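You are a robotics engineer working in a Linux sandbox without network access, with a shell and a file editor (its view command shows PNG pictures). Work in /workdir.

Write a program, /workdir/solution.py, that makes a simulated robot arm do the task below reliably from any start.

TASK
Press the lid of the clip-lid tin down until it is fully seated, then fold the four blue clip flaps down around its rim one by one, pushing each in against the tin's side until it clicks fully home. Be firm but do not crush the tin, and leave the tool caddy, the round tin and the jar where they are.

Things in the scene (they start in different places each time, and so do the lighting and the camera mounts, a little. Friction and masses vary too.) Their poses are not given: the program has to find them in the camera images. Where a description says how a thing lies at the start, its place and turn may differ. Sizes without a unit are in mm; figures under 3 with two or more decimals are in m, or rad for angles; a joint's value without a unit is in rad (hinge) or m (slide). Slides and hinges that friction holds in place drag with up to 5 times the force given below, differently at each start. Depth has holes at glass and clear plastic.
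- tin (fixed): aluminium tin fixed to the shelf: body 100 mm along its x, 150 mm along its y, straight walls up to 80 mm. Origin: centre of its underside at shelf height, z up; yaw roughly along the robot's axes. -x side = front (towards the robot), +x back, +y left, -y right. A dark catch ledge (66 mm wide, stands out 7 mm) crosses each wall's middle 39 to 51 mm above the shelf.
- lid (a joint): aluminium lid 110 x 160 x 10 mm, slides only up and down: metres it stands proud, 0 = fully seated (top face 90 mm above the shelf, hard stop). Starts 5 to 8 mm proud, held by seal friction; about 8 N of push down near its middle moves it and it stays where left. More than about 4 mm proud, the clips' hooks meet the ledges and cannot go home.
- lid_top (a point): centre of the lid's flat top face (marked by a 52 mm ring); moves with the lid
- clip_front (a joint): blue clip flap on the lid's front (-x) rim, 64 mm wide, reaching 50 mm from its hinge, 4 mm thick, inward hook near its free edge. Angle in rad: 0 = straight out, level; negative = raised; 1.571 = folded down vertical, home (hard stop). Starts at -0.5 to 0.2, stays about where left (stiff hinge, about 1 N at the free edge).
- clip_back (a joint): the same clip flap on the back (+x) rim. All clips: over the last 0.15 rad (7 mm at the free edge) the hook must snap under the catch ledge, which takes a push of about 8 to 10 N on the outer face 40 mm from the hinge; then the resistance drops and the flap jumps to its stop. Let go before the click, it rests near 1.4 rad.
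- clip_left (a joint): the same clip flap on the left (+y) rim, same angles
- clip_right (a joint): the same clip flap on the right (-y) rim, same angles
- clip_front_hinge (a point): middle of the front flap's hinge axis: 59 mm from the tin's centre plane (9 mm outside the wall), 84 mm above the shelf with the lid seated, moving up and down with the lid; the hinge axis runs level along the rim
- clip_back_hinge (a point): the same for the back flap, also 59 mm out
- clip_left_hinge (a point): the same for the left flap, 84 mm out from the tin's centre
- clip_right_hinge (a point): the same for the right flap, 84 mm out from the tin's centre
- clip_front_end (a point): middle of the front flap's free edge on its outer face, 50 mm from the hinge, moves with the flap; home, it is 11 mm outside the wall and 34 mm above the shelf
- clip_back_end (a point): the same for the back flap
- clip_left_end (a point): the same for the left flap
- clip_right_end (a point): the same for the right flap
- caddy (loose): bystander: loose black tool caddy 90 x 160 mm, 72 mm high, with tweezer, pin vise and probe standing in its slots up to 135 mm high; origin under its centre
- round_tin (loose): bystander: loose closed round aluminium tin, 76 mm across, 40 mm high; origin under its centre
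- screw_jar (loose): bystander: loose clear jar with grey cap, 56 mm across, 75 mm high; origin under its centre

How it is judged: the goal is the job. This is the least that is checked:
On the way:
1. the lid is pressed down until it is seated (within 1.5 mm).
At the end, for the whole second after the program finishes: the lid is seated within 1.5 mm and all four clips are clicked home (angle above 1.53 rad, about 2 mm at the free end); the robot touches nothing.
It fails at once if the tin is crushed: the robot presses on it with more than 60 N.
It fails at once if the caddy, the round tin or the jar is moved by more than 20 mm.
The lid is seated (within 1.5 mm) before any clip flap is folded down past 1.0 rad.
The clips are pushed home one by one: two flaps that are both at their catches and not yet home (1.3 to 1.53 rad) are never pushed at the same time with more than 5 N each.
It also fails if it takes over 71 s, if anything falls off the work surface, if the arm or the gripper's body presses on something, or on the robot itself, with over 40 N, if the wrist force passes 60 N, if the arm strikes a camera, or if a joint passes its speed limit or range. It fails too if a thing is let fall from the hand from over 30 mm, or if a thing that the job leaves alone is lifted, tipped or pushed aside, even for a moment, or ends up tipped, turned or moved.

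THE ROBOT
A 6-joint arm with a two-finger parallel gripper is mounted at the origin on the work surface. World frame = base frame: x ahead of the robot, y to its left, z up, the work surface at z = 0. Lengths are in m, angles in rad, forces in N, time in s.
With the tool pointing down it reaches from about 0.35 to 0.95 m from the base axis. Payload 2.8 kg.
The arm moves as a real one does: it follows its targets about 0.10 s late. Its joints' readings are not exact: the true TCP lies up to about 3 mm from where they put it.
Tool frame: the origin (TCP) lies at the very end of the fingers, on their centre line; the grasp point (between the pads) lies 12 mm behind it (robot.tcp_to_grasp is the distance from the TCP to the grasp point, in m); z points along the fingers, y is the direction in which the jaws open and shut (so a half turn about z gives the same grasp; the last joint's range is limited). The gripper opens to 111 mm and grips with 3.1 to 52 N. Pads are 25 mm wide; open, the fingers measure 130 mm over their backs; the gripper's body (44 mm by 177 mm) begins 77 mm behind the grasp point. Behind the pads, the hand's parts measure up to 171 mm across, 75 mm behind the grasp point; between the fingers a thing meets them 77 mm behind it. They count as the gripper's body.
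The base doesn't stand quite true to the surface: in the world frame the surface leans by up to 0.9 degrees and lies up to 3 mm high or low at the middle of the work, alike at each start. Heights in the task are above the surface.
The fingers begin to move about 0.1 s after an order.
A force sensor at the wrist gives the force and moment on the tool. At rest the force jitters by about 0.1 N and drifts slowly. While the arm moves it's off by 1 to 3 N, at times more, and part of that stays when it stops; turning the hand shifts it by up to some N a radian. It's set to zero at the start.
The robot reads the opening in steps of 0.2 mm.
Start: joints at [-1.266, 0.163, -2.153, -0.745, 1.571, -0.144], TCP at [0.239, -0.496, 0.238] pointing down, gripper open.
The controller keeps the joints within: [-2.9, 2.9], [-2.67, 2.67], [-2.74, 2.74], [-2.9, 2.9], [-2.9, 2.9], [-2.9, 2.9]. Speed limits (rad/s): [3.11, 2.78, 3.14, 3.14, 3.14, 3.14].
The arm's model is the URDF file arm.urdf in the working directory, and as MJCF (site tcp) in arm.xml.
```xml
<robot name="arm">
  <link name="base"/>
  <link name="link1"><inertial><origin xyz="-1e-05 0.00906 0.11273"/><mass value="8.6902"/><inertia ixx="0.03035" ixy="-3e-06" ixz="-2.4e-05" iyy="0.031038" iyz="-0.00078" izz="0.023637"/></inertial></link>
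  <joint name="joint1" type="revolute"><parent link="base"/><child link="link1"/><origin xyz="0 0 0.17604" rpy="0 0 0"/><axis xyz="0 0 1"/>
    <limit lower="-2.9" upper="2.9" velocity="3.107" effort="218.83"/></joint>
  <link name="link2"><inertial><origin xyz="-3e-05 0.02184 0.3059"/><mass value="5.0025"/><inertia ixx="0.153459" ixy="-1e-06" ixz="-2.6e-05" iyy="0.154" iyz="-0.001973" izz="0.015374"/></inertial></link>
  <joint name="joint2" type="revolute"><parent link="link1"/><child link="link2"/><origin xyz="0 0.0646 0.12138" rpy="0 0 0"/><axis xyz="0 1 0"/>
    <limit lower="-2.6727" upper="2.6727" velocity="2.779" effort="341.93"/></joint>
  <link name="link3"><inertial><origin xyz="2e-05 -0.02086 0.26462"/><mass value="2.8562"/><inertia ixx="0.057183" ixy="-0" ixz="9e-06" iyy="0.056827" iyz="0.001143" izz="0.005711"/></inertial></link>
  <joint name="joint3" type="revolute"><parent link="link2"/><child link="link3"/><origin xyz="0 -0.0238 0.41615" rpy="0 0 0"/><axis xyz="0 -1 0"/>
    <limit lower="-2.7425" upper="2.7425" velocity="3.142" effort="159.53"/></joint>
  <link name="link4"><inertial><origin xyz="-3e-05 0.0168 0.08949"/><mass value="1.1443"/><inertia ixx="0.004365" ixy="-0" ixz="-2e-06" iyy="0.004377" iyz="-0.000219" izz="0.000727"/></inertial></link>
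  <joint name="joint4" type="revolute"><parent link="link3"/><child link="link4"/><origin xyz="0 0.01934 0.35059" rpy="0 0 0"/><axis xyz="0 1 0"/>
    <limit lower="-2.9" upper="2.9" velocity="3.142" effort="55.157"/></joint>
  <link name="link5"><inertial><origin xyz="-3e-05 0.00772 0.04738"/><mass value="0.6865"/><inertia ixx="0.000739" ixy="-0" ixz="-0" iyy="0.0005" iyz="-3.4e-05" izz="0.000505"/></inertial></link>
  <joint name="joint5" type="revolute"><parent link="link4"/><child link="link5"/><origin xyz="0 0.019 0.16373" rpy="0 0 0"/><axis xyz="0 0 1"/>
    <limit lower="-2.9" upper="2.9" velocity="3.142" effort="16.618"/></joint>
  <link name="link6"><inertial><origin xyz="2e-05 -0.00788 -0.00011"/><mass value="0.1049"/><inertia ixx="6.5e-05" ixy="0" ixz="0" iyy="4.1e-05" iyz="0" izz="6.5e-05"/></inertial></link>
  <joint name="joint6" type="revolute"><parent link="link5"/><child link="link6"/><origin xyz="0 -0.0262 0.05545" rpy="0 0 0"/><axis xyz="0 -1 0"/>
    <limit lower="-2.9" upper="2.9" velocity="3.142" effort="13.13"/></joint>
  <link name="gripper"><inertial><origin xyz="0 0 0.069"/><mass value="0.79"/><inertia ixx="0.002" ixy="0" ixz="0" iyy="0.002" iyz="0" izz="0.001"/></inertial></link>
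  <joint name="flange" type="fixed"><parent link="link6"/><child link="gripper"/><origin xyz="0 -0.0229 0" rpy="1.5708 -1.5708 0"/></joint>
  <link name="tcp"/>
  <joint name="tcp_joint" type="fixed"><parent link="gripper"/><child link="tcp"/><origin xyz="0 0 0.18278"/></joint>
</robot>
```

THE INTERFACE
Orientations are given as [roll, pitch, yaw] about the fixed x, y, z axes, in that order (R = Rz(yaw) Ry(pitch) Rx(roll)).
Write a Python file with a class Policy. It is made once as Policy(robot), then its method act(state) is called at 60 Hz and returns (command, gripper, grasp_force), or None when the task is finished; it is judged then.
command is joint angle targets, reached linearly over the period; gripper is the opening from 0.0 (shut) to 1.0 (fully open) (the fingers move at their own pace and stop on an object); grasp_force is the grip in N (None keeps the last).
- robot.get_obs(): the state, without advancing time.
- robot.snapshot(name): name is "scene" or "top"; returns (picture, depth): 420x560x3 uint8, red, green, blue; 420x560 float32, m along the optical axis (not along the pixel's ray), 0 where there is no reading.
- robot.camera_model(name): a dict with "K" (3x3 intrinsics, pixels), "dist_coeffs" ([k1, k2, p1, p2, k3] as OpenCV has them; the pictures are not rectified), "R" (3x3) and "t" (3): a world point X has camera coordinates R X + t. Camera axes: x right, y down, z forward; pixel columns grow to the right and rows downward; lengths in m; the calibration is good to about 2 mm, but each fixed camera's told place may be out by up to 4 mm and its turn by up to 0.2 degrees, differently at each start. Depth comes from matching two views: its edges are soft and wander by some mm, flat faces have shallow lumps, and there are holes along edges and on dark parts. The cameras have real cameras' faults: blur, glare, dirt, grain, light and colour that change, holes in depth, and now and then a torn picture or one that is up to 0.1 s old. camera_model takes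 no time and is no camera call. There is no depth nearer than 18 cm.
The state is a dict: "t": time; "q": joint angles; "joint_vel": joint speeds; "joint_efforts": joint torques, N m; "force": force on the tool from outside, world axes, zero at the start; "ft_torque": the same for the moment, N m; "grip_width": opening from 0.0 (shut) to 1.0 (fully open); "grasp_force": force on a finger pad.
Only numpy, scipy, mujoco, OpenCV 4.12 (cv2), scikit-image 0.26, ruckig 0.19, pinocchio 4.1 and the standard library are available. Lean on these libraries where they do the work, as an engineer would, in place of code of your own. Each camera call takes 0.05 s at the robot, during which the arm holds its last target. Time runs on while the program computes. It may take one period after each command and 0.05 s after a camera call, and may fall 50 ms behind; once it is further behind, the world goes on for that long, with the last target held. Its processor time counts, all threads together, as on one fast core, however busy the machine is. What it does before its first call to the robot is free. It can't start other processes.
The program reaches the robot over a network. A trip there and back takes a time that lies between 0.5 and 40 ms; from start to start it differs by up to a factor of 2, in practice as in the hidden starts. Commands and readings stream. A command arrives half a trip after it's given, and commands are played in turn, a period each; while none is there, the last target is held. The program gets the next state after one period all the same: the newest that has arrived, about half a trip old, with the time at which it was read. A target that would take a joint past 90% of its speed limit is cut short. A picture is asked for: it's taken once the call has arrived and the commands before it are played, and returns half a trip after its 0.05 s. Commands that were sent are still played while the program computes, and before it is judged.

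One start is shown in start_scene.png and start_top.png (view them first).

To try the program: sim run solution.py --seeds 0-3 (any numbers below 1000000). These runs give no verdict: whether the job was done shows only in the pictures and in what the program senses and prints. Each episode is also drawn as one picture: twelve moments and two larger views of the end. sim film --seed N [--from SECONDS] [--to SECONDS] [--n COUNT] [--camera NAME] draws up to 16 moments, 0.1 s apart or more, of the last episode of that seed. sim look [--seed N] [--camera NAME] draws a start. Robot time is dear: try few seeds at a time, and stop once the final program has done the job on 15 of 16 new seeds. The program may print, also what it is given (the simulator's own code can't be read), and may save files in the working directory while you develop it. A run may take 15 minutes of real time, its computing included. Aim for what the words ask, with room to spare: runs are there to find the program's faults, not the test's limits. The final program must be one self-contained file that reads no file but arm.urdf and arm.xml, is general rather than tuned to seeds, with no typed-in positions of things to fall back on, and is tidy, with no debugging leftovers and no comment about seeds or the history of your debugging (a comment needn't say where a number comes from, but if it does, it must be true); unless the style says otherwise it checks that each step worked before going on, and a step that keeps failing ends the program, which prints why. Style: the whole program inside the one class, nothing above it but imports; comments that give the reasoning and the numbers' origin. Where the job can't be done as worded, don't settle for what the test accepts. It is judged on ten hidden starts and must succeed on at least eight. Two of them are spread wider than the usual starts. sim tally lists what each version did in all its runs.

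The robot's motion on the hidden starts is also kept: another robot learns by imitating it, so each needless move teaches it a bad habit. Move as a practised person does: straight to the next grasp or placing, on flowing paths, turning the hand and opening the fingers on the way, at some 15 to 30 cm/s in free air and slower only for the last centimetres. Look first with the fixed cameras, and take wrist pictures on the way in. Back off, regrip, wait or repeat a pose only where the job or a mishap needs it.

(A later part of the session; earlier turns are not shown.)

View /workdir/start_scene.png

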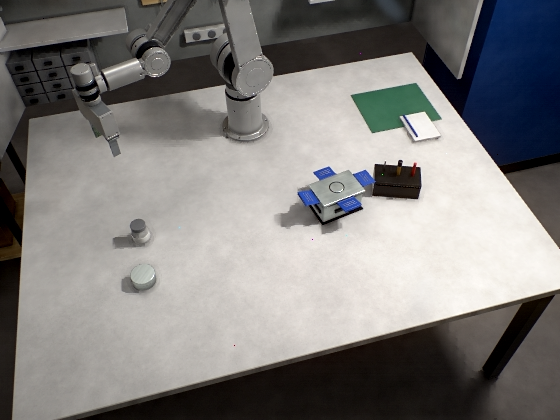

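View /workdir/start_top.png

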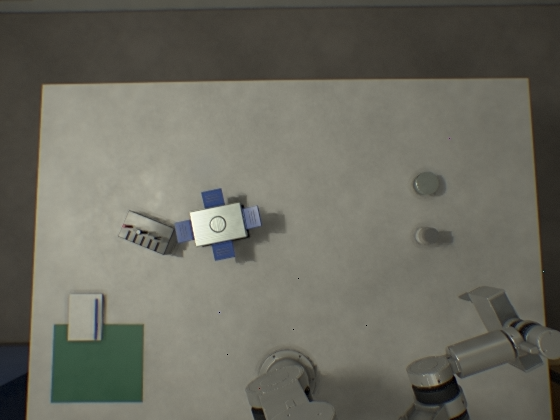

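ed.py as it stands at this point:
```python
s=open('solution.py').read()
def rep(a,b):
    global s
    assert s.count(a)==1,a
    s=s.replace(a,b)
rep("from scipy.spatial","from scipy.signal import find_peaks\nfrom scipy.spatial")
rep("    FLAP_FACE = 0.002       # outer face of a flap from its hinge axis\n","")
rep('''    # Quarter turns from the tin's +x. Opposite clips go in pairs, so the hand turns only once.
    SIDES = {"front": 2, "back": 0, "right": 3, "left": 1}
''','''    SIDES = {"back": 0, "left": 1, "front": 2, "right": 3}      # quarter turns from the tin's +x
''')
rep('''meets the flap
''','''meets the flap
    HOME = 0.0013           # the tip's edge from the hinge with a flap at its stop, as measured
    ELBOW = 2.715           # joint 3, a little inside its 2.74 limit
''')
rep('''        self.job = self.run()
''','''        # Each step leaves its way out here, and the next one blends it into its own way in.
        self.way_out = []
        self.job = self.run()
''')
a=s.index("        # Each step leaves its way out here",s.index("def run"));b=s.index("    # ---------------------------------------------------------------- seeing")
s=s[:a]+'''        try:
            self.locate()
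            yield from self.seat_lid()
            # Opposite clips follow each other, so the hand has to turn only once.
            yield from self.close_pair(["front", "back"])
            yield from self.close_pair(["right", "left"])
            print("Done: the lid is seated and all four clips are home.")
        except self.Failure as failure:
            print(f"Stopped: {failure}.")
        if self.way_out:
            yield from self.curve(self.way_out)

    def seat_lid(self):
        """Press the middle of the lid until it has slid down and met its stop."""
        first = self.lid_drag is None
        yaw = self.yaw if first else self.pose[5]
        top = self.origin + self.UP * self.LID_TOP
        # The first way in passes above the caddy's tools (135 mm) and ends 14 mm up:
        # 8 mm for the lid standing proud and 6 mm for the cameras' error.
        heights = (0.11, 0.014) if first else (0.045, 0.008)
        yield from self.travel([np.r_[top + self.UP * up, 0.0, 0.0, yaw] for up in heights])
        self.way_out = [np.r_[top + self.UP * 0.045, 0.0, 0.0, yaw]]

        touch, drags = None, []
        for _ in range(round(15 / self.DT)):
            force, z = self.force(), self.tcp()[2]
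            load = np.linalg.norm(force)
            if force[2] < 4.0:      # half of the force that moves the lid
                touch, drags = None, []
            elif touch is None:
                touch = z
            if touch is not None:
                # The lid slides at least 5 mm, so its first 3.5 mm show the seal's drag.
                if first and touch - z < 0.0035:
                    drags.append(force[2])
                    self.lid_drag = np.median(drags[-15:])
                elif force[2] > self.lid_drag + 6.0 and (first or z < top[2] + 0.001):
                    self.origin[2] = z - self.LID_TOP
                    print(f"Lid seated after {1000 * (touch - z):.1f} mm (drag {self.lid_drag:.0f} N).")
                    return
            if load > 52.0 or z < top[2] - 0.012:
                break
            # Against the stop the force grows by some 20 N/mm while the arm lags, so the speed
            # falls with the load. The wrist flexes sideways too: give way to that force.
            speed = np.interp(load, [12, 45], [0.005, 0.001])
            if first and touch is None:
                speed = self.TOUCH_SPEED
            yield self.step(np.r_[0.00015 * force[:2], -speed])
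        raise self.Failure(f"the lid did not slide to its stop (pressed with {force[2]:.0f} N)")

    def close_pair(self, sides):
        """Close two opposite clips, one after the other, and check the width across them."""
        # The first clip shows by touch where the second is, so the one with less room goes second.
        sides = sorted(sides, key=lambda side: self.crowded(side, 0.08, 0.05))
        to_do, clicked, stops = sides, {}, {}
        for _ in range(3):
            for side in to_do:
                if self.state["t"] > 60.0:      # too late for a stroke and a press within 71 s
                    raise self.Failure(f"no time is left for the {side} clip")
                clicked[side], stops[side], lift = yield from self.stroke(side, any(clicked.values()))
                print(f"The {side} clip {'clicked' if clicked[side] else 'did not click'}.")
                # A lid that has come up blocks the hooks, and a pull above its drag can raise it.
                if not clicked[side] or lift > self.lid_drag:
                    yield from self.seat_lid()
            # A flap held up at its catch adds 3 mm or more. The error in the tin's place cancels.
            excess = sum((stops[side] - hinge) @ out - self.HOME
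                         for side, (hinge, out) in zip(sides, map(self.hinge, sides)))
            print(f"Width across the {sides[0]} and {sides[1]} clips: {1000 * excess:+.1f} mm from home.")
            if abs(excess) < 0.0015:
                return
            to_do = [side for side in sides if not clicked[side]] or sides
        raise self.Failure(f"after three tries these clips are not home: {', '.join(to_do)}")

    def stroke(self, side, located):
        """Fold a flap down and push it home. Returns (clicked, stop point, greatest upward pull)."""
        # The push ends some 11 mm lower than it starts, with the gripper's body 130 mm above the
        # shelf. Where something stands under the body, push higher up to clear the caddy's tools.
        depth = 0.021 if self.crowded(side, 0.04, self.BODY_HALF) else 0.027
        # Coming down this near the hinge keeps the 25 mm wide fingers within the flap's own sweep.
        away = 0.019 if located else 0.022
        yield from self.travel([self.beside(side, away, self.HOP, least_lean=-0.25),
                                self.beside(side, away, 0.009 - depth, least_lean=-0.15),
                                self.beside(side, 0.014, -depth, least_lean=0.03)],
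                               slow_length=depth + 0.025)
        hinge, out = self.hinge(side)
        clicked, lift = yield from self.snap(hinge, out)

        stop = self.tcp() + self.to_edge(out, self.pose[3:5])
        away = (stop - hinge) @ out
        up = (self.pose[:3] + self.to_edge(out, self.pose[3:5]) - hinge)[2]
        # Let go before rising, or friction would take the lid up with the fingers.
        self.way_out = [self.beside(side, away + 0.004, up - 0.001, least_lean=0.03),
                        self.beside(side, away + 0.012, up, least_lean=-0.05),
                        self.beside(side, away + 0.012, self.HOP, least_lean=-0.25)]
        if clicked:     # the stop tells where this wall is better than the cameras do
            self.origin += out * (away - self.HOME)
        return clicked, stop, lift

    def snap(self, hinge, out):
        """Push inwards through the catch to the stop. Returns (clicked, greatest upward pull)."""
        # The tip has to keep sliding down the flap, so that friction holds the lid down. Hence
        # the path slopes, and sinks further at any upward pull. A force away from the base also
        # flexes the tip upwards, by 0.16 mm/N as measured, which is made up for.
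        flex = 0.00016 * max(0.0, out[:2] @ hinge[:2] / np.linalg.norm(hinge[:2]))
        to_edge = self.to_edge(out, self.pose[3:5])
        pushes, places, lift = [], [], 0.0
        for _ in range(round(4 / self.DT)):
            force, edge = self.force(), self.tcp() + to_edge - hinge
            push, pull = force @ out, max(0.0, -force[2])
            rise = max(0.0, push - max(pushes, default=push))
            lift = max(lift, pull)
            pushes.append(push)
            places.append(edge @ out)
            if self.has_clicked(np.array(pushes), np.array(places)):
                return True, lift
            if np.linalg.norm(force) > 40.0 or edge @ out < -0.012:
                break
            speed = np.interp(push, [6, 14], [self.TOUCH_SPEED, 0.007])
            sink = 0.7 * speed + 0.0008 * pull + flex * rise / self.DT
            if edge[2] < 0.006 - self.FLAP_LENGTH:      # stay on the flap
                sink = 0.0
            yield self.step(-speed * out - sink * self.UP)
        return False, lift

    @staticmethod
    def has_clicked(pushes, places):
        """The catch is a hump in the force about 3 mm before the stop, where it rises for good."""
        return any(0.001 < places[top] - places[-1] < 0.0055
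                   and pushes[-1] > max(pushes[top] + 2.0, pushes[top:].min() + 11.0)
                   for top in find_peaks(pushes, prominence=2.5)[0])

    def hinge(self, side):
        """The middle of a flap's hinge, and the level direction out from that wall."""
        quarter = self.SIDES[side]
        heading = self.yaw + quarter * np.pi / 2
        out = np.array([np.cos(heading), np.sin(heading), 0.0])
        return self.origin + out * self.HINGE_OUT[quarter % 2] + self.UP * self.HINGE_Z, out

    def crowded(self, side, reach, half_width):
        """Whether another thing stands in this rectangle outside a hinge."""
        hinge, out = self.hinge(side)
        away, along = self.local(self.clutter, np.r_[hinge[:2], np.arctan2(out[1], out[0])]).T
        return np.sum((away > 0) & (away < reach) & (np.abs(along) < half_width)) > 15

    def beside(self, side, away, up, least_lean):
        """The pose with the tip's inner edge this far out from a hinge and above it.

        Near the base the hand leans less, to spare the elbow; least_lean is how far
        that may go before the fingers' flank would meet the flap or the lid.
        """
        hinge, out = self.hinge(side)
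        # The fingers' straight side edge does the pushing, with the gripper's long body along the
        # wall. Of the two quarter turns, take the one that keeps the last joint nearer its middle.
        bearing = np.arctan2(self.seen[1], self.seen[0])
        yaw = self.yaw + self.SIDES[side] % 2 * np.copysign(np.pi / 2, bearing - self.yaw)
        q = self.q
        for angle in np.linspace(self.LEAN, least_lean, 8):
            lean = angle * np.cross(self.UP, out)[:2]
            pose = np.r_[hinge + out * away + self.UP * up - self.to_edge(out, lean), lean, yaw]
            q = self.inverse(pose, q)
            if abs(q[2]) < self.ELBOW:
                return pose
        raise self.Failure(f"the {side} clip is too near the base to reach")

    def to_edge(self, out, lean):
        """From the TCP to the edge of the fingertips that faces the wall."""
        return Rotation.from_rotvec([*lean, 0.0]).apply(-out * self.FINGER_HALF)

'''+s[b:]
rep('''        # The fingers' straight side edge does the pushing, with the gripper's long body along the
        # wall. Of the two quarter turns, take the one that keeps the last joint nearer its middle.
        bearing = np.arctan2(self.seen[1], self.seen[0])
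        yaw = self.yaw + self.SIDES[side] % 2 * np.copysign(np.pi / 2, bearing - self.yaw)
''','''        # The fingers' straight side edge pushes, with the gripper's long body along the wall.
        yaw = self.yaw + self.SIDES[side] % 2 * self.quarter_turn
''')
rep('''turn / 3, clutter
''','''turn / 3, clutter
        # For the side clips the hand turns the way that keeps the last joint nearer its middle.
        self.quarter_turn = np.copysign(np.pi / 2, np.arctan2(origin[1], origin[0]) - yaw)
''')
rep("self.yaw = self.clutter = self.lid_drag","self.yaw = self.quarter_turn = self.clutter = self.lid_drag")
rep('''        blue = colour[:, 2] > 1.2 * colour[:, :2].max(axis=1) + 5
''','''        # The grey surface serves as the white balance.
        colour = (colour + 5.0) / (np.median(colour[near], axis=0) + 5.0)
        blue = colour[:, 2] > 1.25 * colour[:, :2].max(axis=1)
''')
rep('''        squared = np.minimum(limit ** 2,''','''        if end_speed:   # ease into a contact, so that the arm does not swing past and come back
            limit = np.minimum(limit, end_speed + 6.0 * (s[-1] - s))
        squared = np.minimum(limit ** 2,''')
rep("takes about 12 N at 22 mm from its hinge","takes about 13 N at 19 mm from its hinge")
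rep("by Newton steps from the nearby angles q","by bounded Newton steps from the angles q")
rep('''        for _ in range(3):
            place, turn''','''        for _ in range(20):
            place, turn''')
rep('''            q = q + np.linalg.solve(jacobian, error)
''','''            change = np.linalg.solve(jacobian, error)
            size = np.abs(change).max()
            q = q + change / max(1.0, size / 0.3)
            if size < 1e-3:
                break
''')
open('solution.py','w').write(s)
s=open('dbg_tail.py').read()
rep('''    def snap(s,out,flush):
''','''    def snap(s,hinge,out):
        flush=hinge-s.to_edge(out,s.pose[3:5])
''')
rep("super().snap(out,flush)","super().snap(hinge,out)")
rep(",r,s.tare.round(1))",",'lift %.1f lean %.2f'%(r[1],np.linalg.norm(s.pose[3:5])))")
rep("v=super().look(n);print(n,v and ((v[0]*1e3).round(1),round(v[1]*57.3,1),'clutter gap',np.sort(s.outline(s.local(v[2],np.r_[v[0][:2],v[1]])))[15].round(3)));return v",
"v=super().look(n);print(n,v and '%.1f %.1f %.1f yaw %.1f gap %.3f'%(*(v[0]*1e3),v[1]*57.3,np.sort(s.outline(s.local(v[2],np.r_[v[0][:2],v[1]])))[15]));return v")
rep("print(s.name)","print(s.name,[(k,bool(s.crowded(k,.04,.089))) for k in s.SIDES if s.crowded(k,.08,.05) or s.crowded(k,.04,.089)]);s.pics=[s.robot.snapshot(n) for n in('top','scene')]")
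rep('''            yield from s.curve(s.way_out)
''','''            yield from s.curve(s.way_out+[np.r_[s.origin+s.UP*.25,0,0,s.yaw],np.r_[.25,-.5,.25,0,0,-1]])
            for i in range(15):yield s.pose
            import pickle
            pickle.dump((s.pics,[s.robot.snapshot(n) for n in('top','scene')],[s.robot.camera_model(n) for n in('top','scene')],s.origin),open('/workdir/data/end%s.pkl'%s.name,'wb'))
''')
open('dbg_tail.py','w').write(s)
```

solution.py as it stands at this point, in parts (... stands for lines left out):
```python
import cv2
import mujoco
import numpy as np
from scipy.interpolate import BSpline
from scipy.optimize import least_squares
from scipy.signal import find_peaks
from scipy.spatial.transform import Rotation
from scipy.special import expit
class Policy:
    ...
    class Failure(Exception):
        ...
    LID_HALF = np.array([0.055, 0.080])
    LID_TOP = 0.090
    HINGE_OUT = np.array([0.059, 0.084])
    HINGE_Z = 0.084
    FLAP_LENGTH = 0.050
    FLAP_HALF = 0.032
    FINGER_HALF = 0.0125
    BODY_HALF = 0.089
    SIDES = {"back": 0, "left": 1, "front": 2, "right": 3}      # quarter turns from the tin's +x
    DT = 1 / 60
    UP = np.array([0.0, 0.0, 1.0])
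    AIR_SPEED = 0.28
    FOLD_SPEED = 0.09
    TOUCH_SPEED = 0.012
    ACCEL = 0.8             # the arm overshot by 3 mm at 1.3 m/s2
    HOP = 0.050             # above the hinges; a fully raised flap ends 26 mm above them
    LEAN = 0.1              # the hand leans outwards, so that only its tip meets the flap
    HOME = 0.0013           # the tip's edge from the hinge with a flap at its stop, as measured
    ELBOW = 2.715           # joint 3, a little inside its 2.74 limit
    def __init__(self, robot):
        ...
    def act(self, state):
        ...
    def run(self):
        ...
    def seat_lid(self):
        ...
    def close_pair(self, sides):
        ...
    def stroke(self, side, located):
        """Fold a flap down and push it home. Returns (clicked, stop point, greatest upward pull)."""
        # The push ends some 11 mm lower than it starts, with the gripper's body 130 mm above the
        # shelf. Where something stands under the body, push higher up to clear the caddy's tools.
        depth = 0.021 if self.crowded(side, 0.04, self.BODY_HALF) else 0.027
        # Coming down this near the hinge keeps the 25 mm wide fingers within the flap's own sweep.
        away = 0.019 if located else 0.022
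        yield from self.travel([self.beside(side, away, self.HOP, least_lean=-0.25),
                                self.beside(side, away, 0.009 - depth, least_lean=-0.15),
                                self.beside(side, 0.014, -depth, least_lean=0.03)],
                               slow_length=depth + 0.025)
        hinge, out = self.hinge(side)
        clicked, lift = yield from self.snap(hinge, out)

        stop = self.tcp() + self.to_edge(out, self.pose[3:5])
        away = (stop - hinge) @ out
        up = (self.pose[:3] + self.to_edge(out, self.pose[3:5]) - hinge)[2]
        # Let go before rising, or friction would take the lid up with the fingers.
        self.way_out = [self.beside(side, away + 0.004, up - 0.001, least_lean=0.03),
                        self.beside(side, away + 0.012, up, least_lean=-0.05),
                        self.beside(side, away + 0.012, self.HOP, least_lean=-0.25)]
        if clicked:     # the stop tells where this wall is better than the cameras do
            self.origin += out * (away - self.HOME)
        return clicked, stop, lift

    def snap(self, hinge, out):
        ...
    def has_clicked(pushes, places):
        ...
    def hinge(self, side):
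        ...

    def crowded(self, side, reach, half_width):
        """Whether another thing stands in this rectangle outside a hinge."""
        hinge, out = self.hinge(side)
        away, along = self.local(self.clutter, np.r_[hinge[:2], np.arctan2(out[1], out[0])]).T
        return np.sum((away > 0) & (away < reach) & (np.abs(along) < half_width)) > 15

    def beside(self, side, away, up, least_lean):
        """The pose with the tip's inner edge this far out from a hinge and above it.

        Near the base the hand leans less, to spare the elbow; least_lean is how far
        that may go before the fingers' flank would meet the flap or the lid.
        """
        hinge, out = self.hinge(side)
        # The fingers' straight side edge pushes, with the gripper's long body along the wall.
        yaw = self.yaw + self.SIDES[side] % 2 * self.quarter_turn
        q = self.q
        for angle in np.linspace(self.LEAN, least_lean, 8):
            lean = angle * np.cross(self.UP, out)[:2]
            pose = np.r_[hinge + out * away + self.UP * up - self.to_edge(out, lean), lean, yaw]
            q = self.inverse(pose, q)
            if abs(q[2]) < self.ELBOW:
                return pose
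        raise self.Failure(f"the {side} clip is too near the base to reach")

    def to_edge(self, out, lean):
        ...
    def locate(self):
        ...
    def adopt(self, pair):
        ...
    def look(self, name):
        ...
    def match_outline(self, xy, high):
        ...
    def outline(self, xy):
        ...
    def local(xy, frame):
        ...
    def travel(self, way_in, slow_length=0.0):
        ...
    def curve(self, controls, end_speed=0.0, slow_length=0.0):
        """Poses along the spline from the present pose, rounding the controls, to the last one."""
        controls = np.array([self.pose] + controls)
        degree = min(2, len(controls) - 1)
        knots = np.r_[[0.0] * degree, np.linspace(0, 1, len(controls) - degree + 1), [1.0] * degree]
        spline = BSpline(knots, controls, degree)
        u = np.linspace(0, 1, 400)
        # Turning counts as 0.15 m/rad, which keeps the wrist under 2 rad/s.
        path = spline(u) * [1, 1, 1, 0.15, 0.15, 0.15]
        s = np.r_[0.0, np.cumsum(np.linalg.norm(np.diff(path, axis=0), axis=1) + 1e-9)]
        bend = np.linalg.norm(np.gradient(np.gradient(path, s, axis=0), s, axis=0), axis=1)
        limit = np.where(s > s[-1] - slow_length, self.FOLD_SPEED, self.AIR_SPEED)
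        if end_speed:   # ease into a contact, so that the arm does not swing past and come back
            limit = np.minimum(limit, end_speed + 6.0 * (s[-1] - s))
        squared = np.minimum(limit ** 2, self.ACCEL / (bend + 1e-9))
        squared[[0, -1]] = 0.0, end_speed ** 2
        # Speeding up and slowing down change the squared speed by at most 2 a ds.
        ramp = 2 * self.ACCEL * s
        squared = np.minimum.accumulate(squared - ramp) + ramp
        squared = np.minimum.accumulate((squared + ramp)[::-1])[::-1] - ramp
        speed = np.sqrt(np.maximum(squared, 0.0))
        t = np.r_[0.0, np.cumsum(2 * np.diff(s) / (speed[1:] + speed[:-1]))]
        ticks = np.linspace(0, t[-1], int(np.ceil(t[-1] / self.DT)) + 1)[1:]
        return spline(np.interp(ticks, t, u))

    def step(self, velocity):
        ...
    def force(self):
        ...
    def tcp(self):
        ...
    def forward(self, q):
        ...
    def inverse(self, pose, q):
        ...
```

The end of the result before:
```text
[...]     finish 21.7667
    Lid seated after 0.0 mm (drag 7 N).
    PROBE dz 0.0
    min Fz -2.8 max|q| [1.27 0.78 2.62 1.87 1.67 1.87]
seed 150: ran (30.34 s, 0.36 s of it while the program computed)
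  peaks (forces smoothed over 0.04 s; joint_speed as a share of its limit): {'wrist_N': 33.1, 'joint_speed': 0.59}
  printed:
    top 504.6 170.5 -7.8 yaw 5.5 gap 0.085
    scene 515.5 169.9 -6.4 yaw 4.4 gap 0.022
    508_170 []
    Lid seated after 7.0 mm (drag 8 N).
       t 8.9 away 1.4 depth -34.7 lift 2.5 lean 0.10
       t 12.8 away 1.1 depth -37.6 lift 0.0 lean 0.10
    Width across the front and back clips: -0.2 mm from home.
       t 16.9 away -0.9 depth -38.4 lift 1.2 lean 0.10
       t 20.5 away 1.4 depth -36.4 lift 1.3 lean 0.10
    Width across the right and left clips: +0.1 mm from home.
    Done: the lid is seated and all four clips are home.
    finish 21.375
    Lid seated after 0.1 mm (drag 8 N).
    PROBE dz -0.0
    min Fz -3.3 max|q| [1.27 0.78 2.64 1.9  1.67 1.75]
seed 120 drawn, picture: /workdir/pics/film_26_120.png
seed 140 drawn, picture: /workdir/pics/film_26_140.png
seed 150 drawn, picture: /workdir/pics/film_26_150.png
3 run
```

```bash
cd /workdir; sed -i 's/ELBOW=2.597/ELBOW=2.615/' f1.py; sim run f1.py --seeds 132; python3 - <<'E'
import numpy as np,mujoco
from solution import Policy
p=Policy(None);p.data.qpos[:]=[-1.19,.68,-2.72,-1.82,1.57,-.19];mujoco.mj_forward(p.model,p.data);print('gravity',p.data.qfrc_bias.round(1))
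# kinematic sweep of the planned paths
def sim(x,y,yaw):
    p=Policy(None);p.q=np.array([-1.266,.163,-2.153,-.745,1.571,-.144]);a,R=p.forward(p.q);p.pose=np.r_[a,0,0,np.arctan2(R[1,0],R[0,0])]
    v=(np.array([x,y,0.]),yaw,np.zeros((0,2)));p.adopt([v,v]);Q=[]
    def go(c,e=.012):
        for ps in p.curve(c,e):p.pose=ps;p.q=p.inverse(ps,p.q);Q.append(p.q)
    go([np.r_[x,y,.2,0,0,yaw],np.r_[x,y,.1,0,0,yaw]]);w=[np.r_[x,y,.135,0,0,yaw]]
    for s in('front','back','right','left'):
        b=lambda *a:p.beside(s,*a)
        go(w+[b(.022,.05,-.25),b(.022,-.018,-.15),b(.014,-.027,.03)]);go([b(0,-.038,.03)]);w=[b(.005,-.039,.03),b(.013,-.038,-.05),b(.013,.05,-.25)]
    Q=np.array(Q);return np.abs(Q).max(0),np.abs(np.diff(Q,axis=0)).max(0)*60
M=[]
for x in(.48,.49,.5,.66):
  for y in(-.28,0,.28):
    for yaw in(-1.2,-.5,0,.5,1.2):
        try:M.append(sim(x,y,yaw))
        except Policy.Failure as e:print(x,y,yaw,e)
print(np.max(M,0).round(2))
E
```

```text
seed 132: ran (33.32 s, 0.37 s of it while the program computed)
  peaks (forces smoothed over 0.04 s; joint_speed as a share of its limit): {'wrist_N': 33.55, 'joint_speed': 0.62}
  printed:
    top 525.6 51.6 0.4 yaw 20.4 gap 0.187
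    scene 524.3 52.4 -3.5 yaw 20.5 gap 0.022
    525_51 [('back', True), ('left', True), ('front', True), ('right', True)]
    Lid seated after 7.6 mm (drag 8 N).
       t 9.3 away 0.9 depth -30.6 lift 0.0 lean 0.04
    The front clip clicked.
       t 13.6 away 1.3 depth -31.8 lift 0.0 lean 0.10
    The back clip clicked.
    Width across the front and back clips: +0.0 mm from home.
       t 17.7 away -1.5 depth -32.5 lift 0.9 lean 0.10
    The right clip clicked.
       t 21.7 away 1.4 depth -32.6 lift 0.0 lean 0.10
    The left clip clicked.
    Width across the right and left clips: +0.1 mm from home.
    Done: the lid is seated and all four clips are home.
    finish 22.625
    Lid seated after 0.0 mm (drag 8 N).
    PROBE dz 0.03
    folded [-1.19  0.68 -2.72 -1.82  1.57 -0.19] [-0.0001 -0.0022  0.0003  0.0006  0.     -0.    ] [ 14.7 -29.9 -10.   -8.5   0.9   0.7]
    min Fz -9.8 max|q| [1.27 0.73 2.71 1.83 1.65 1.43]
seed 132 drawn, picture: /workdir/pics/film_27_132.png
1 run
gravity [  0.  -23.8   0.1  -4.3  -0.   -0. ]
0.48 0 -1.2 the right clip is too near the base to reach
0.48 0 0 the front clip is too near the base to reach
0.48 0 1.2 the left clip is too near the base to reach
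0.49 0 -1.2 the right clip is too near the base to reach
0.49 0 0 the front clip is too near the base to reach
0.49 0 1.2 the left clip is too near the base to reach
0.5 0 -1.2 the right clip is too near the base to reach
0.5 0 1.2 the left clip is too near the base to reach
[[1.27 1.01 2.72 2.05 1.67 2.06]
 [0.75 1.43 1.35 1.55 0.31 1.89]]
```

```bash
cd /workdir; python3 - <<'E'
import pickle,numpy as np
np.set_printoptions(precision=2,suppress=True,linewidth=170)
L=pickle.load(open('data/log525_51.pkl','rb'));i=np.argmin([l[4][2] for l in L])
for l in L[i-30:i+30:2]:print(round(l[1],2),l[0][:1],l[2][:3]*1e3,l[2][3:5],l[3]*1e3,l[4])
E
```

```text
9.04 ('clip443',) [456.81  26.4   52.25] [ 0.01 -0.04] [454.6   25.66  53.5 ] [-9.88 -1.6  12.25]
9.07 ('clip443',) [457.11  26.51  52.03] [ 0.01 -0.04] [454.91  25.77  53.26] [-10.22  -2.16  12.52]
9.11 ('clip443',) [457.4   26.62  51.81] [ 0.01 -0.04] [455.22  25.88  53.02] [-10.14  -2.38  12.17]
9.14 ('clip443',) [457.73  26.74  51.57] [ 0.01 -0.04] [455.58  25.99  52.77] [-7.71 -1.9   9.27]
9.18 ('clip443',) [458.1   26.88  51.29] [ 0.01 -0.04] [455.96  26.12  52.54] [-5.45 -1.26  5.73]
9.21 ('clip443',) [458.47  27.02  51.01] [ 0.01 -0.04] [456.39  26.27  52.33] [-3.83 -0.84  3.95]
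9.24 ('clip443',) [458.85  27.16  50.73] [ 0.01 -0.04] [456.78  26.36  52.09] [-4.61 -0.68  4.42]
9.28 ('clip443',) [459.19  27.29  50.48] [ 0.01 -0.04] [457.13  26.46  51.85] [-9.29 -2.07 10.35]
9.31 ('clip443',) [459.42  27.37  50.3 ] [ 0.01 -0.04] [457.29  26.53  51.57] [-13.97  -4.51  15.76]
9.34 ('clip443',) [459.18  27.28  50.23] [ 0.01 -0.04] [457.37  26.61  51.29] [-17.41  -6.63  19.3 ]
9.38 ('clip443',) [458.47  27.02  50.03] [ 0.02 -0.05] [457.46  26.57  51.  ] [-19.91  -6.33  21.67]
9.41 ('clip443',) [457.19  26.54  49.71] [ 0.02 -0.06] [457.41  26.6   50.68] [-17.04  -6.69  18.68]
9.44 ('clip443',) [455.21  25.81  49.32] [ 0.03 -0.07] [457.63  26.57  50.68] [-26.26  -6.75  15.36]
9.47 ('clip443',) [453.21  25.06  49.11] [ 0.03 -0.08] [457.88  26.53  50.74] [-36.02  -5.4    7.04]
9.51 ('clip443',) [451.54  24.44  49.11] [ 0.03 -0.08] [457.71  26.61  51.06] [-21.55  -8.18  -9.69]
9.54 ('clip443',) [450.09  23.9   49.28] [ 0.03 -0.07] [457.45  26.7   51.66] [-11.52  -9.77  -9.77]
9.57 ('clip443',) [449.24  23.59  49.75] [ 0.03 -0.07] [457.02  26.97  51.76] [-2.45 -4.38 -0.18]
9.61 ('clip443',) [448.48  23.3   51.31] [ 0.02 -0.07] [455.9   27.71  50.71] [0.14 0.29 0.51]
9.64 ('clip443',) [447.83  23.06  53.93] [ 0.02 -0.06] [453.41  27.54  48.3 ] [ 1.35 -0.3  -1.12]
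9.68 ('clip443',) [447.31  22.87  57.51] [ 0.02 -0.06] [451.48  27.25  47.03] [ 0.59 -0.1  -0.91]
9.71  [446.88  22.71  62.  ] [ 0.02 -0.06] [450.15  27.08  46.93] [ 1.29  0.3  -1.13]
9.74  [446.55  22.59  67.39] [ 0.02 -0.05] [448.59  27.04  47.36] [ 0.49  0.78 -1.59]
9.78  [446.31  22.5   73.67] [ 0.02 -0.05] [447.32  26.77  49.05] [-0.09  0.85 -2.43]
9.81  [446.16  22.44  80.8 ] [ 0.02 -0.05] [446.6   26.51  52.3 ] [-0.4   1.1  -1.38]
9.84  [446.1   22.42  87.62] [ 0.02 -0.05] [446.33  26.25  56.95] [-0.19  1.27 -1.57]
9.88  [446.18  22.45  93.57] [ 0.02 -0.05] [446.32  26.03  62.75] [ 0.78  1.06 -1.19]
9.91  [446.92  22.72  98.81] [ 0.02 -0.05] [446.47  25.78  69.54] [ 0.94  0.96 -1.01]
9.94  [448.41  23.28 103.58] [ 0.02 -0.05] [446.7   25.63  77.13] [ 0.68  1.11 -0.15]
9.97  [450.64  24.11 107.97] [ 0.02 -0.04] [446.99  25.47  84.99] [0.3  1.37 1.18]
10.01  [453.67  25.23 112.03] [ 0.02 -0.04] [446.92  25.33  92.23] [-1.78  1.14  0.26]
```

```bash
cd /workdir; python3 - <<'E'
s=open('solution.py').read()
def rep(a,b):
    global s
    assert s.count(a)==1,a
    s=s.replace(a,b)
a=s.index("        # Let go before rising");b=s.index("        if clicked:     #")
s=s[:a]+'''        # Let go before rising, or friction would take the lid up with the fingers. The lean must
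        # not grow meanwhile, as that jabs the flap.
        lean = np.linalg.norm(self.pose[3:5])
        self.way_out = [self.beside(side, away + 0.004, up - 0.001, least_lean=0.03, most_lean=lean),
                        self.beside(side, away + 0.012, up, least_lean=-0.05, most_lean=lean),
                        self.beside(side, away + 0.012, self.HOP, least_lean=-0.25, most_lean=lean)]
'''+s[b:]
rep("away, up, least_lean):","away, up, least_lean, most_lean=LEAN):")
rep("np.linspace(self.LEAN, least_lean, 8)","np.linspace(most_lean, least_lean, 8)")
rep("        if end_speed:   #","        # Ease out of a contact, since the joints do not all turn back at the same moment.\n        limit = np.minimum(limit, self.TOUCH_SPEED + 8.0 * s)\n        if end_speed:   #")
rep("ends some 11 mm lower than it starts, with the gripper's body 130 mm above the\n        # shelf.","ends 10 mm lower than it starts, with the gripper's body about 130 mm above the\n        # shelf.")
open('solution.py','w').write(s)
f=open('f1.py').read();open('f1.py','w').write(s+open('dbg_tail.py').read()+f[f.index('D=Policy'):])
E
sim run f1.py --seeds 132,141
```

```text
seed 132: ran (34.81 s, 0.37 s of it while the program computed)
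  peaks (forces smoothed over 0.04 s; joint_speed as a share of its limit): {'wrist_N': 28.77, 'joint_speed': 0.61}
  printed:
    top 525.6 51.6 0.4 yaw 20.4 gap 0.187
    scene 524.3 52.4 -3.5 yaw 20.5 gap 0.022
    525_51 [('back', True), ('left', True), ('front', True), ('right', True)]
    Lid seated after 7.6 mm (drag 8 N).
       t 9.7 away 1.0 depth -30.4 lift 0.0 lean 0.04
    The front clip clicked.
       t 14.1 away 1.3 depth -31.9 lift 0.0 lean 0.10
    The back clip clicked.
    Width across the front and back clips: +0.0 mm from home.
       t 18.4 away -1.5 depth -32.8 lift 1.0 lean 0.10
    The right clip clicked.
       t 22.5 away 1.4 depth -32.5 lift 0.0 lean 0.10
    The left clip clicked.
    Width across the right and left clips: +0.1 mm from home.
    Done: the lid is seated and all four clips are home.
    finish 23.4917
    Lid seated after 0.1 mm (drag 8 N).
    PROBE dz -0.04
    folded [-1.19  0.68 -2.72 -1.82  1.57 -0.19] [-0.0001 -0.0024  0.      0.0004  0.0005 -0.    ] [ 14.7 -29.2  -9.9  -8.5  -1.2   0.7]
    min Fz -2.5 max|q| [1.27 0.7  2.72 1.82 1.65 1.43]
seed 141: ran (35.49 s, 0.34 s of it while the program computed)
  peaks (forces smoothed over 0.04 s; joint_speed as a share of its limit): {'wrist_N': 33.53, 'joint_speed': 0.57}
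  printed:
    top 500.1 224.1 -6.0 yaw -9.8 gap 0.016
    scene 495.9 225.2 -10.8 yaw -8.0 gap 0.016
    498_224 [('back', True), ('left', True), ('front', True), ('right', True)]
    Lid seated after 6.7 mm (drag 8 N).
       t 9.7 away -0.8 depth -32.6 lift 0.0 lean 0.10
    The front clip clicked.
       t 14.3 away 1.2 depth -33.1 lift 0.0 lean 0.10
    The back clip clicked.
    Width across the front and back clips: -0.1 mm from home.
       t 18.9 away -1.0 depth -34.8 lift 0.0 lean 0.10
    The right clip clicked.
       t 22.8 away 1.3 depth -30.9 lift 0.0 lean 0.10
    The left clip clicked.
    Width across the right and left clips: -0.0 mm from home.
    Done: the lid is seated and all four clips are home.
    finish 23.7167
    Lid seated after 0.1 mm (drag 8 N).
    PROBE dz 0.05
    folded [-1.19  0.68 -2.72 -1.82  1.57 -0.19] [-0.0001 -0.0022  0.      0.0004 -0.     -0.0002] [ 14.7 -30.7  -9.9  -8.5   0.9   0.7]
    min Fz -2.7 max|q| [1.27 0.73 2.72 1.82 1.67 1.4 ]
seed 132 drawn, picture: /workdir/pics/film_29_132.png
seed 141 drawn, picture: /workdir/pics/film_29_141.png
2 run
```

```bash
cd /workdir; sim run solution.py --seeds 2000-2007 | tee r1.txt | grep -v -e 'clip clicked' -e printed; grep -c 'clip clicked' r1.txt
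```

```text
seed 2000: ran (23.53 s, 0.38 s of it while the program computed)
  peaks (forces smoothed over 0.04 s; joint_speed as a share of its limit): {'wrist_N': 27.3, 'joint_speed': 0.58}
    Lid seated after 7.0 mm (drag 8 N).
    Width across the front and back clips: -0.2 mm from home.
    Width across the right and left clips: -0.0 mm from home.
    Done: the lid is seated and all four clips are home.
seed 2001: ran (22.97 s, 0.36 s of it while the program computed)
  peaks (forces smoothed over 0.04 s; joint_speed as a share of its limit): {'wrist_N': 25.33, 'joint_speed': 0.42}
    Lid seated after 6.4 mm (drag 8 N).
    Width across the front and back clips: -0.1 mm from home.
    Width across the right and left clips: -0.0 mm from home.
    Done: the lid is seated and all four clips are home.
seed 2002: ran (24.02 s, 0.38 s of it while the program computed)
  peaks (forces smoothed over 0.04 s; joint_speed as a share of its limit): {'wrist_N': 26.57, 'joint_speed': 0.55}
    Lid seated after 7.2 mm (drag 9 N).
    Width across the front and back clips: -0.2 mm from home.
    Width across the right and left clips: -0.2 mm from home.
    Done: the lid is seated and all four clips are home.
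seed 2003: ran (23.81 s, 0.39 s of it while the program computed)
  peaks (forces smoothed over 0.04 s; joint_speed as a share of its limit): {'wrist_N': 24.91, 'joint_speed': 0.59}
    Lid seated after 8.0 mm (drag 8 N).
    Width across the front and back clips: -0.2 mm from home.
    Width across the right and left clips: -0.0 mm from home.
    Done: the lid is seated and all four clips are home.
seed 2004: ran (22.75 s, 0.36 s of it while the program computed)
  peaks (forces smoothed over 0.04 s; joint_speed as a share of its limit): {'wrist_N': 29.9, 'joint_speed': 0.41}
    Lid seated after 6.6 mm (drag 8 N).
    Width across the front and back clips: -0.2 mm from home.
    Width across the right and left clips: +0.0 mm from home.
    Done: the lid is seated and all four clips are home.
seed 2005: ran (23.77 s, 0.38 s of it while the program computed)
  peaks (forces smoothed over 0.04 s; joint_speed as a share of its limit): {'wrist_N': 27.58, 'joint_speed': 0.42}
    Lid seated after 5.1 mm (drag 8 N).
    Width across the front and back clips: -0.2 mm from home.
    Width across the right and left clips: -0.3 mm from home.
    Done: the lid is seated and all four clips are home.
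seed 2006: ran (23.83 s, 0.33 s of it while the program computed)
  peaks (forces smoothed over 0.04 s; joint_speed as a share of its limit): {'wrist_N': 26.51, 'joint_speed': 0.59}
    Lid seated after 5.9 mm (drag 8 N).
    Width across the front and back clips: -0.0 mm from home.
    Width across the right and left clips: -0.2 mm from home.
    Done: the lid is seated and all four clips are home.
seed 2007: ran (22.9 s, 0.38 s of it while the program computed)
  peaks (forces smoothed over 0.04 s; joint_speed as a share of its limit): {'wrist_N': 26.09, 'joint_speed': 0.42}
    Lid seated after 5.9 mm (drag 8 N).
    Width across the front and back clips: -0.2 mm from home.
    Width across the right and left clips: -0.0 mm from home.
    Done: the lid is seated and all four clips are home.
seed 2000 drawn, picture: /workdir/pics/film_37_2000.png
seed 2001 drawn, picture: /workdir/pics/film_37_2001.png
seed 2002 drawn, picture: /workdir/pics/film_37_2002.png
seed 2003 drawn, picture: /workdir/pics/film_37_2003.png
seed 2004 drawn, picture: /workdir/pics/film_37_2004.png
seed 2005 drawn, picture: /workdir/pics/film_37_2005.png
seed 2006 drawn, picture: /workdir/pics/film_37_2006.png
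seed 2007 drawn, picture: /workdir/pics/film_37_2007.png
8 run
32
```

```bash
cd /workdir; sim run solution.py --seeds 2008-2015 | tee r2.txt | grep -v -e 'clip clicked' -e printed -e drawn; grep -c 'clip clicked' r2.txt; python3 - <<'E'
import cv2,glob,numpy as np
T=[]
for f in sorted(glob.glob('pics/film_*_20??.png'),key=lambda f:f[-8:]):
    im=cv2.imread(f);a=cv2.resize(im[:225,:300],(600,450),interpolation=cv2.INTER_CUBIC);b=im[675:,600:]
    t=np.hstack([x[130:340,110:500] for x in(a,b)]);cv2.putText(t,f[-8:-4],(0,20),0,.7,(0,0,255),2);T.append(t)
cv2.imwrite('c.png',np.vstack([np.hstack(T[i:i+2]) for i in range(0,16,2)]))
E
sim tally | tail -20; sed -n 1,60p solution.py
```

View /workdir/c.png

```text
seed 2008: ran (23.68 s, 0.36 s of it while the program computed)
  peaks (forces smoothed over 0.04 s; joint_speed as a share of its limit): {'wrist_N': 28.29, 'joint_speed': 0.56}
    Lid seated after 5.9 mm (drag 8 N).
    Width across the front and back clips: -0.1 mm from home.
    Width across the right and left clips: -0.2 mm from home.
    Done: the lid is seated and all four clips are home.
seed 2009: ran (23.94 s, 0.37 s of it while the program computed)
  peaks (forces smoothed over 0.04 s; joint_speed as a share of its limit): {'wrist_N': 25.32, 'joint_speed': 0.58}
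    Lid seated after 6.1 mm (drag 8 N).
    Width across the front and back clips: -0.2 mm from home.
    Width across the right and left clips: -0.1 mm from home.
    Done: the lid is seated and all four clips are home.
seed 2010: ran (24.51 s, 0.34 s of it while the program computed)
  peaks (forces smoothed over 0.04 s; joint_speed as a share of its limit): {'wrist_N': 26.36, 'joint_speed': 0.57}
    Lid seated after 7.7 mm (drag 8 N).
    Width across the front and back clips: -0.2 mm from home.
    Width across the right and left clips: -0.0 mm from home.
    Done: the lid is seated and all four clips are home.
seed 2011: ran (23.0 s, 0.36 s of it while the program computed)
  peaks (forces smoothed over 0.04 s; joint_speed as a share of its limit): {'wrist_N': 25.18, 'joint_speed': 0.59}
    Lid seated after 7.0 mm (drag 8 N).
    Width across the front and back clips: -0.1 mm from home.
    Width across the right and left clips: -0.1 mm from home.
    Done: the lid is seated and all four clips are home.
seed 2012: ran (23.31 s, 0.36 s of it while the program computed)
  peaks (forces smoothed over 0.04 s; joint_speed as a share of its limit): {'wrist_N': 24.83, 'joint_speed': 0.41}
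    Lid seated after 7.6 mm (drag 8 N).
    Width across the front and back clips: -0.2 mm from home.
    Width across the right and left clips: -0.1 mm from home.
    Done: the lid is seated and all four clips are home.
seed 2013: ran (23.64 s, 0.36 s of it while the program computed)
  peaks (forces smoothed over 0.04 s; joint_speed as a share of its limit): {'wrist_N': 28.47, 'joint_speed': 0.46}
    Lid seated after 7.5 mm (drag 8 N).
    Width across the front and back clips: -0.2 mm from home.
    Width across the right and left clips: -0.1 mm from home.
    Done: the lid is seated and all four clips are home.
seed 2014: ran (24.07 s, 0.37 s of it while the program computed)
  peaks (forces smoothed over 0.04 s; joint_speed as a share of its limit): {'wrist_N': 25.44, 'joint_speed': 0.58}
    Lid seated after 7.5 mm (drag 9 N).
    Width across the front and back clips: -0.1 mm from home.
    Width across the right and left clips: -0.1 mm from home.
    Done: the lid is seated and all four clips are home.
seed 2015: ran (22.53 s, 0.37 s of it while the program computed)
  peaks (forces smoothed over 0.04 s; joint_speed as a share of its limit): {'wrist_N': 33.33, 'joint_speed': 0.41}
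    Lid seated after 5.5 mm (drag 8 N).
    Width across the front and back clips: -0.2 mm from home.
    Width across the right and left clips: -0.1 mm from home.
    Done: the lid is seated and all four clips are home.
8 run
32
version 1, cap.py: 8 runs, on seeds 0-7; peak wrist force 0 N, highest fall 0 mm, largest shift of a thing to be left alone 0 mm
version 2, hand.py: 1 runs, on seeds 1; peak wrist force 1 N, highest fall 0 mm, largest shift of a thing to be left alone 0 mm
version 3, exp.py: 3 runs, on seeds 0-2; peak wrist force 59 N, highest fall 0 mm, largest shift of a thing to be left alone 0 mm
version 4, dbg.py: 4 runs, on seeds 0-3; peak wrist force 42 N, highest fall 0 mm, largest shift of a thing to be left alone 0 mm
version 5, dbg.py: 5 runs, on seeds 1,118,132,141-142; peak wrist force 37 N, highest fall 0 mm, largest shift of a thing to be left alone 0 mm
version 6, f1.py: 1 runs, on seeds 132; peak wrist force 25 N, highest fall 0 mm, largest shift of a thing to be left alone 0 mm
version 7, f2.py: 1 runs, on seeds 151; peak wrist force 42 N, highest fall 0 mm, largest shift of a thing to be left alone 0 mm
version 8, dbg.py: 3 runs, on seeds 120,140,150; peak wrist force 33 N, highest fall 0 mm, largest shift of a thing to be left alone 0 mm
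version 9, f1.py: 1 runs, on seeds 132; peak wrist force 34 N, highest fall 0 mm, largest shift of a thing to be left alone 0 mm
version 10, f1.py: 2 runs, on seeds 132,141; peak wrist force 34 N, highest fall 0 mm, largest shift of a thing to be left alone 0 mm
version 11, solution.py as it stands: 16 runs, on seeds 2000-2015; peak wrist force 33 N, highest fall 0 mm, largest shift of a thing to be left alone 0 mm
import cv2
import mujoco
import numpy as np
from scipy.interpolate import BSpline
from scipy.optimize import least_squares
from scipy.signal import find_peaks
from scipy.spatial.transform import Rotation
from scipy.special import expit


class Policy:
    """Seats the lid and clicks the four clips home with the tip of the shut fingers.

    The fixed cameras give the tin's place to some mm; touch gives the rest and tells whether
    each step worked. The steps are generators that yield one hand pose per period:
    [x, y, z of the TCP, lean about x, lean about y, yaw]. Units are m, rad, N and s.
    """

    class Failure(Exception):
        """A step did not work and the job cannot go on."""

    # Sizes from the task's description; pairs are along the tin's x and y.
    LID_HALF = np.array([0.055, 0.080])
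    LID_TOP = 0.090
    HINGE_OUT = np.array([0.059, 0.084])
    HINGE_Z = 0.084
    FLAP_LENGTH = 0.050
    FLAP_HALF = 0.032
    FINGER_HALF = 0.0125
    BODY_HALF = 0.089
    SIDES = {"back": 0, "left": 1, "front": 2, "right": 3}      # quarter turns from the tin's +x

    DT = 1 / 60
    UP = np.array([0.0, 0.0, 1.0])
    AIR_SPEED = 0.28
    FOLD_SPEED = 0.09
    TOUCH_SPEED = 0.012
    ACCEL = 0.8             # the arm overshot by 3 mm at 1.3 m/s2
    HOP = 0.050             # above the hinges; a fully raised flap ends 26 mm above them
    LEAN = 0.1              # the hand leans outwards, so that only its tip meets the flap
    HOME = 0.0013           # the tip's edge from the hinge with a flap at its stop, as measured
    ELBOW = 2.715           # joint 3, a little inside its 2.74 limit

    def __init__(self, robot):
        self.robot = robot
        self.model = mujoco.MjModel.from_xml_path("arm.xml")
        self.data = mujoco.MjData(self.model)
        self.state = self.q = self.pose = None
        self.tare = np.zeros(3)
        self.origin = self.yaw = self.quarter_turn = self.clutter = self.lid_drag = None
        # Each step leaves its way out here, and the next one blends it into its own way in.
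        self.way_out = []
        self.job = self.run()

    def act(self, state):
        self.state = state
        pose = next(self.job, None)
        if pose is None:
            return None
        self.pose = pose
```

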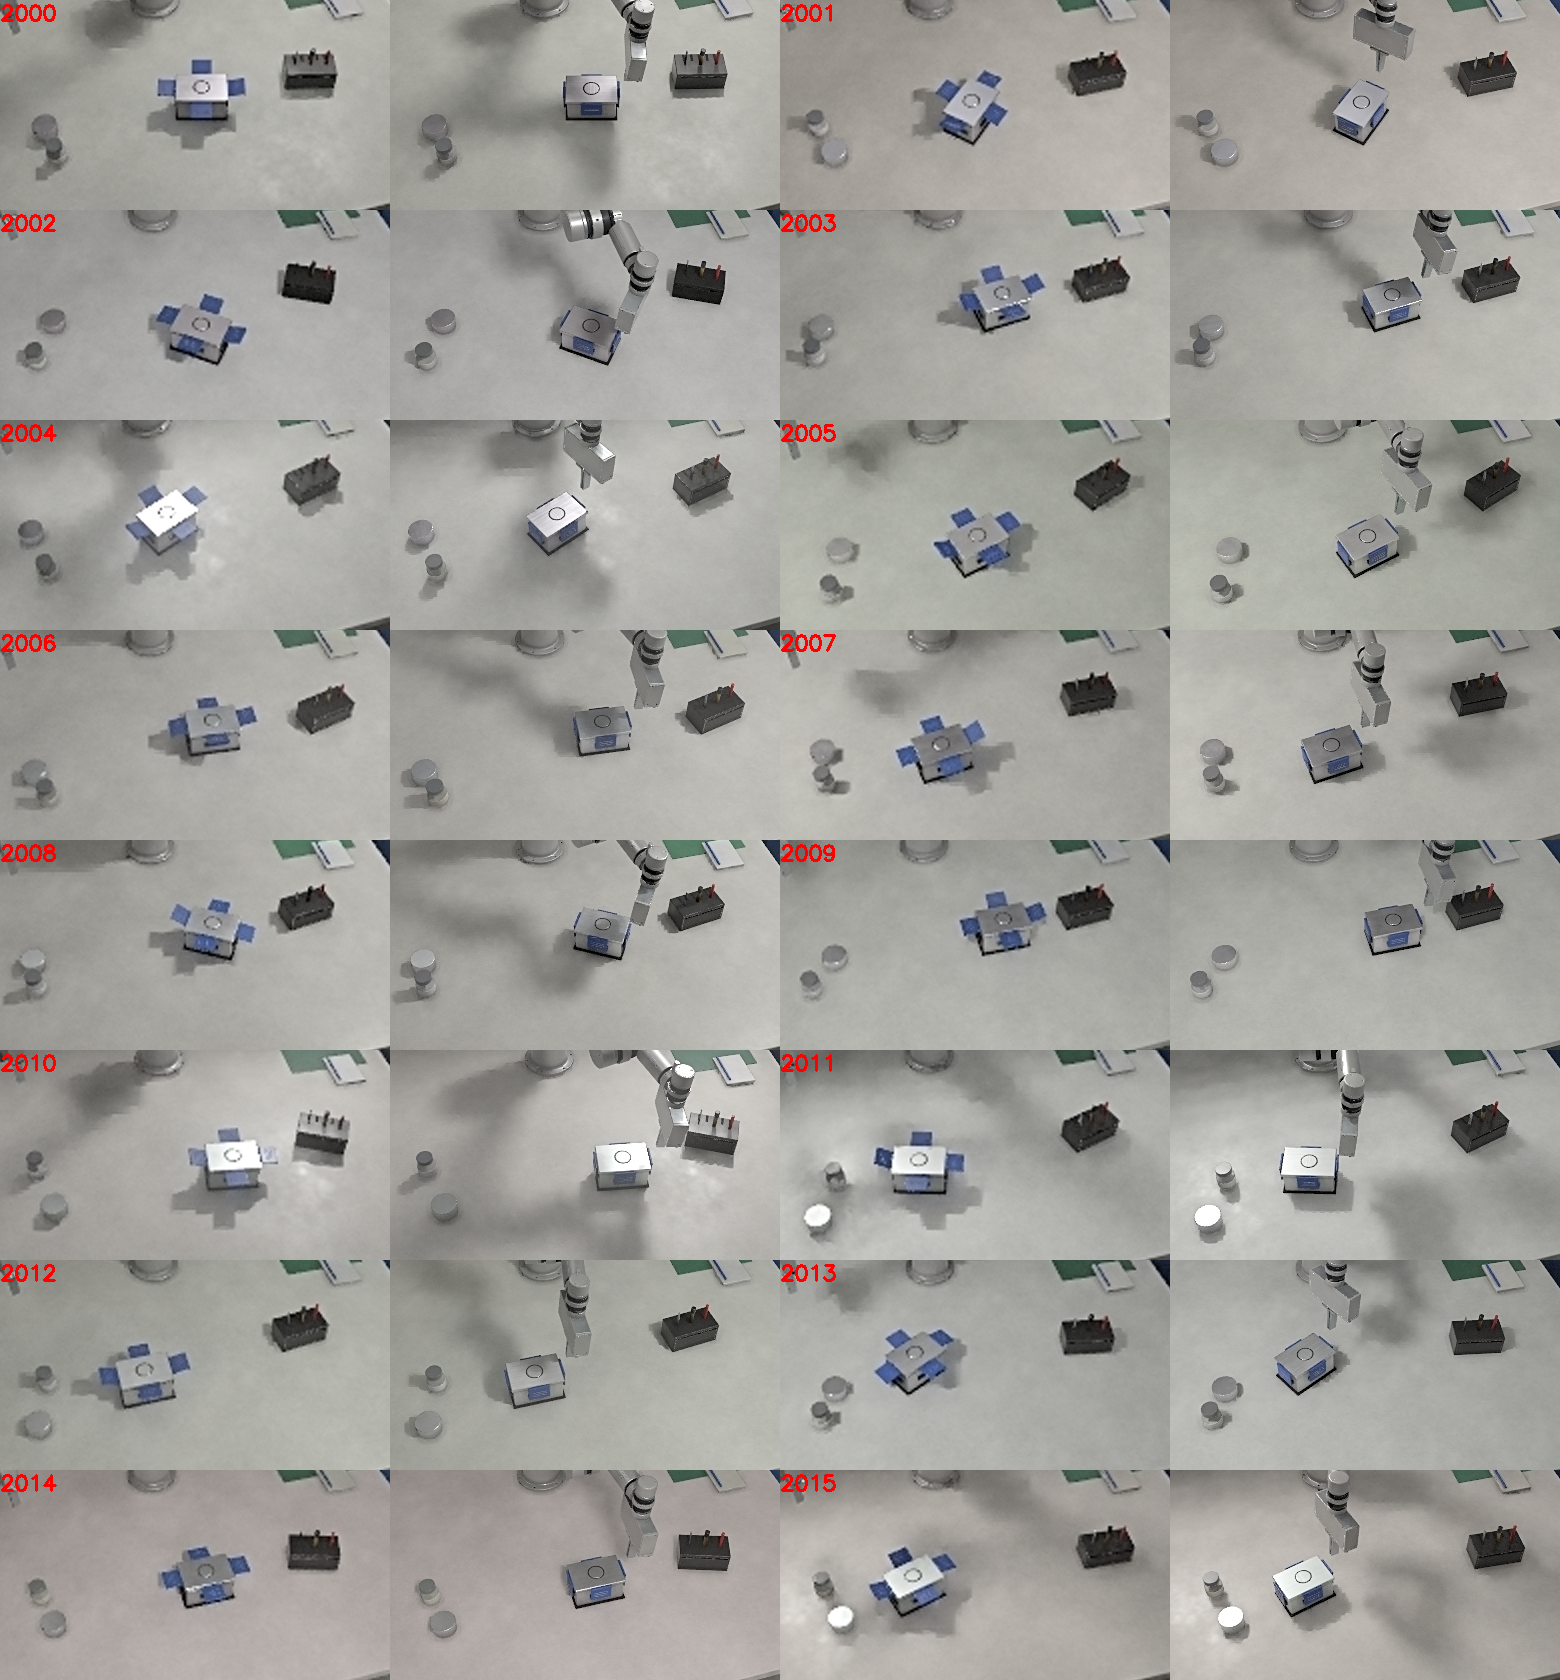

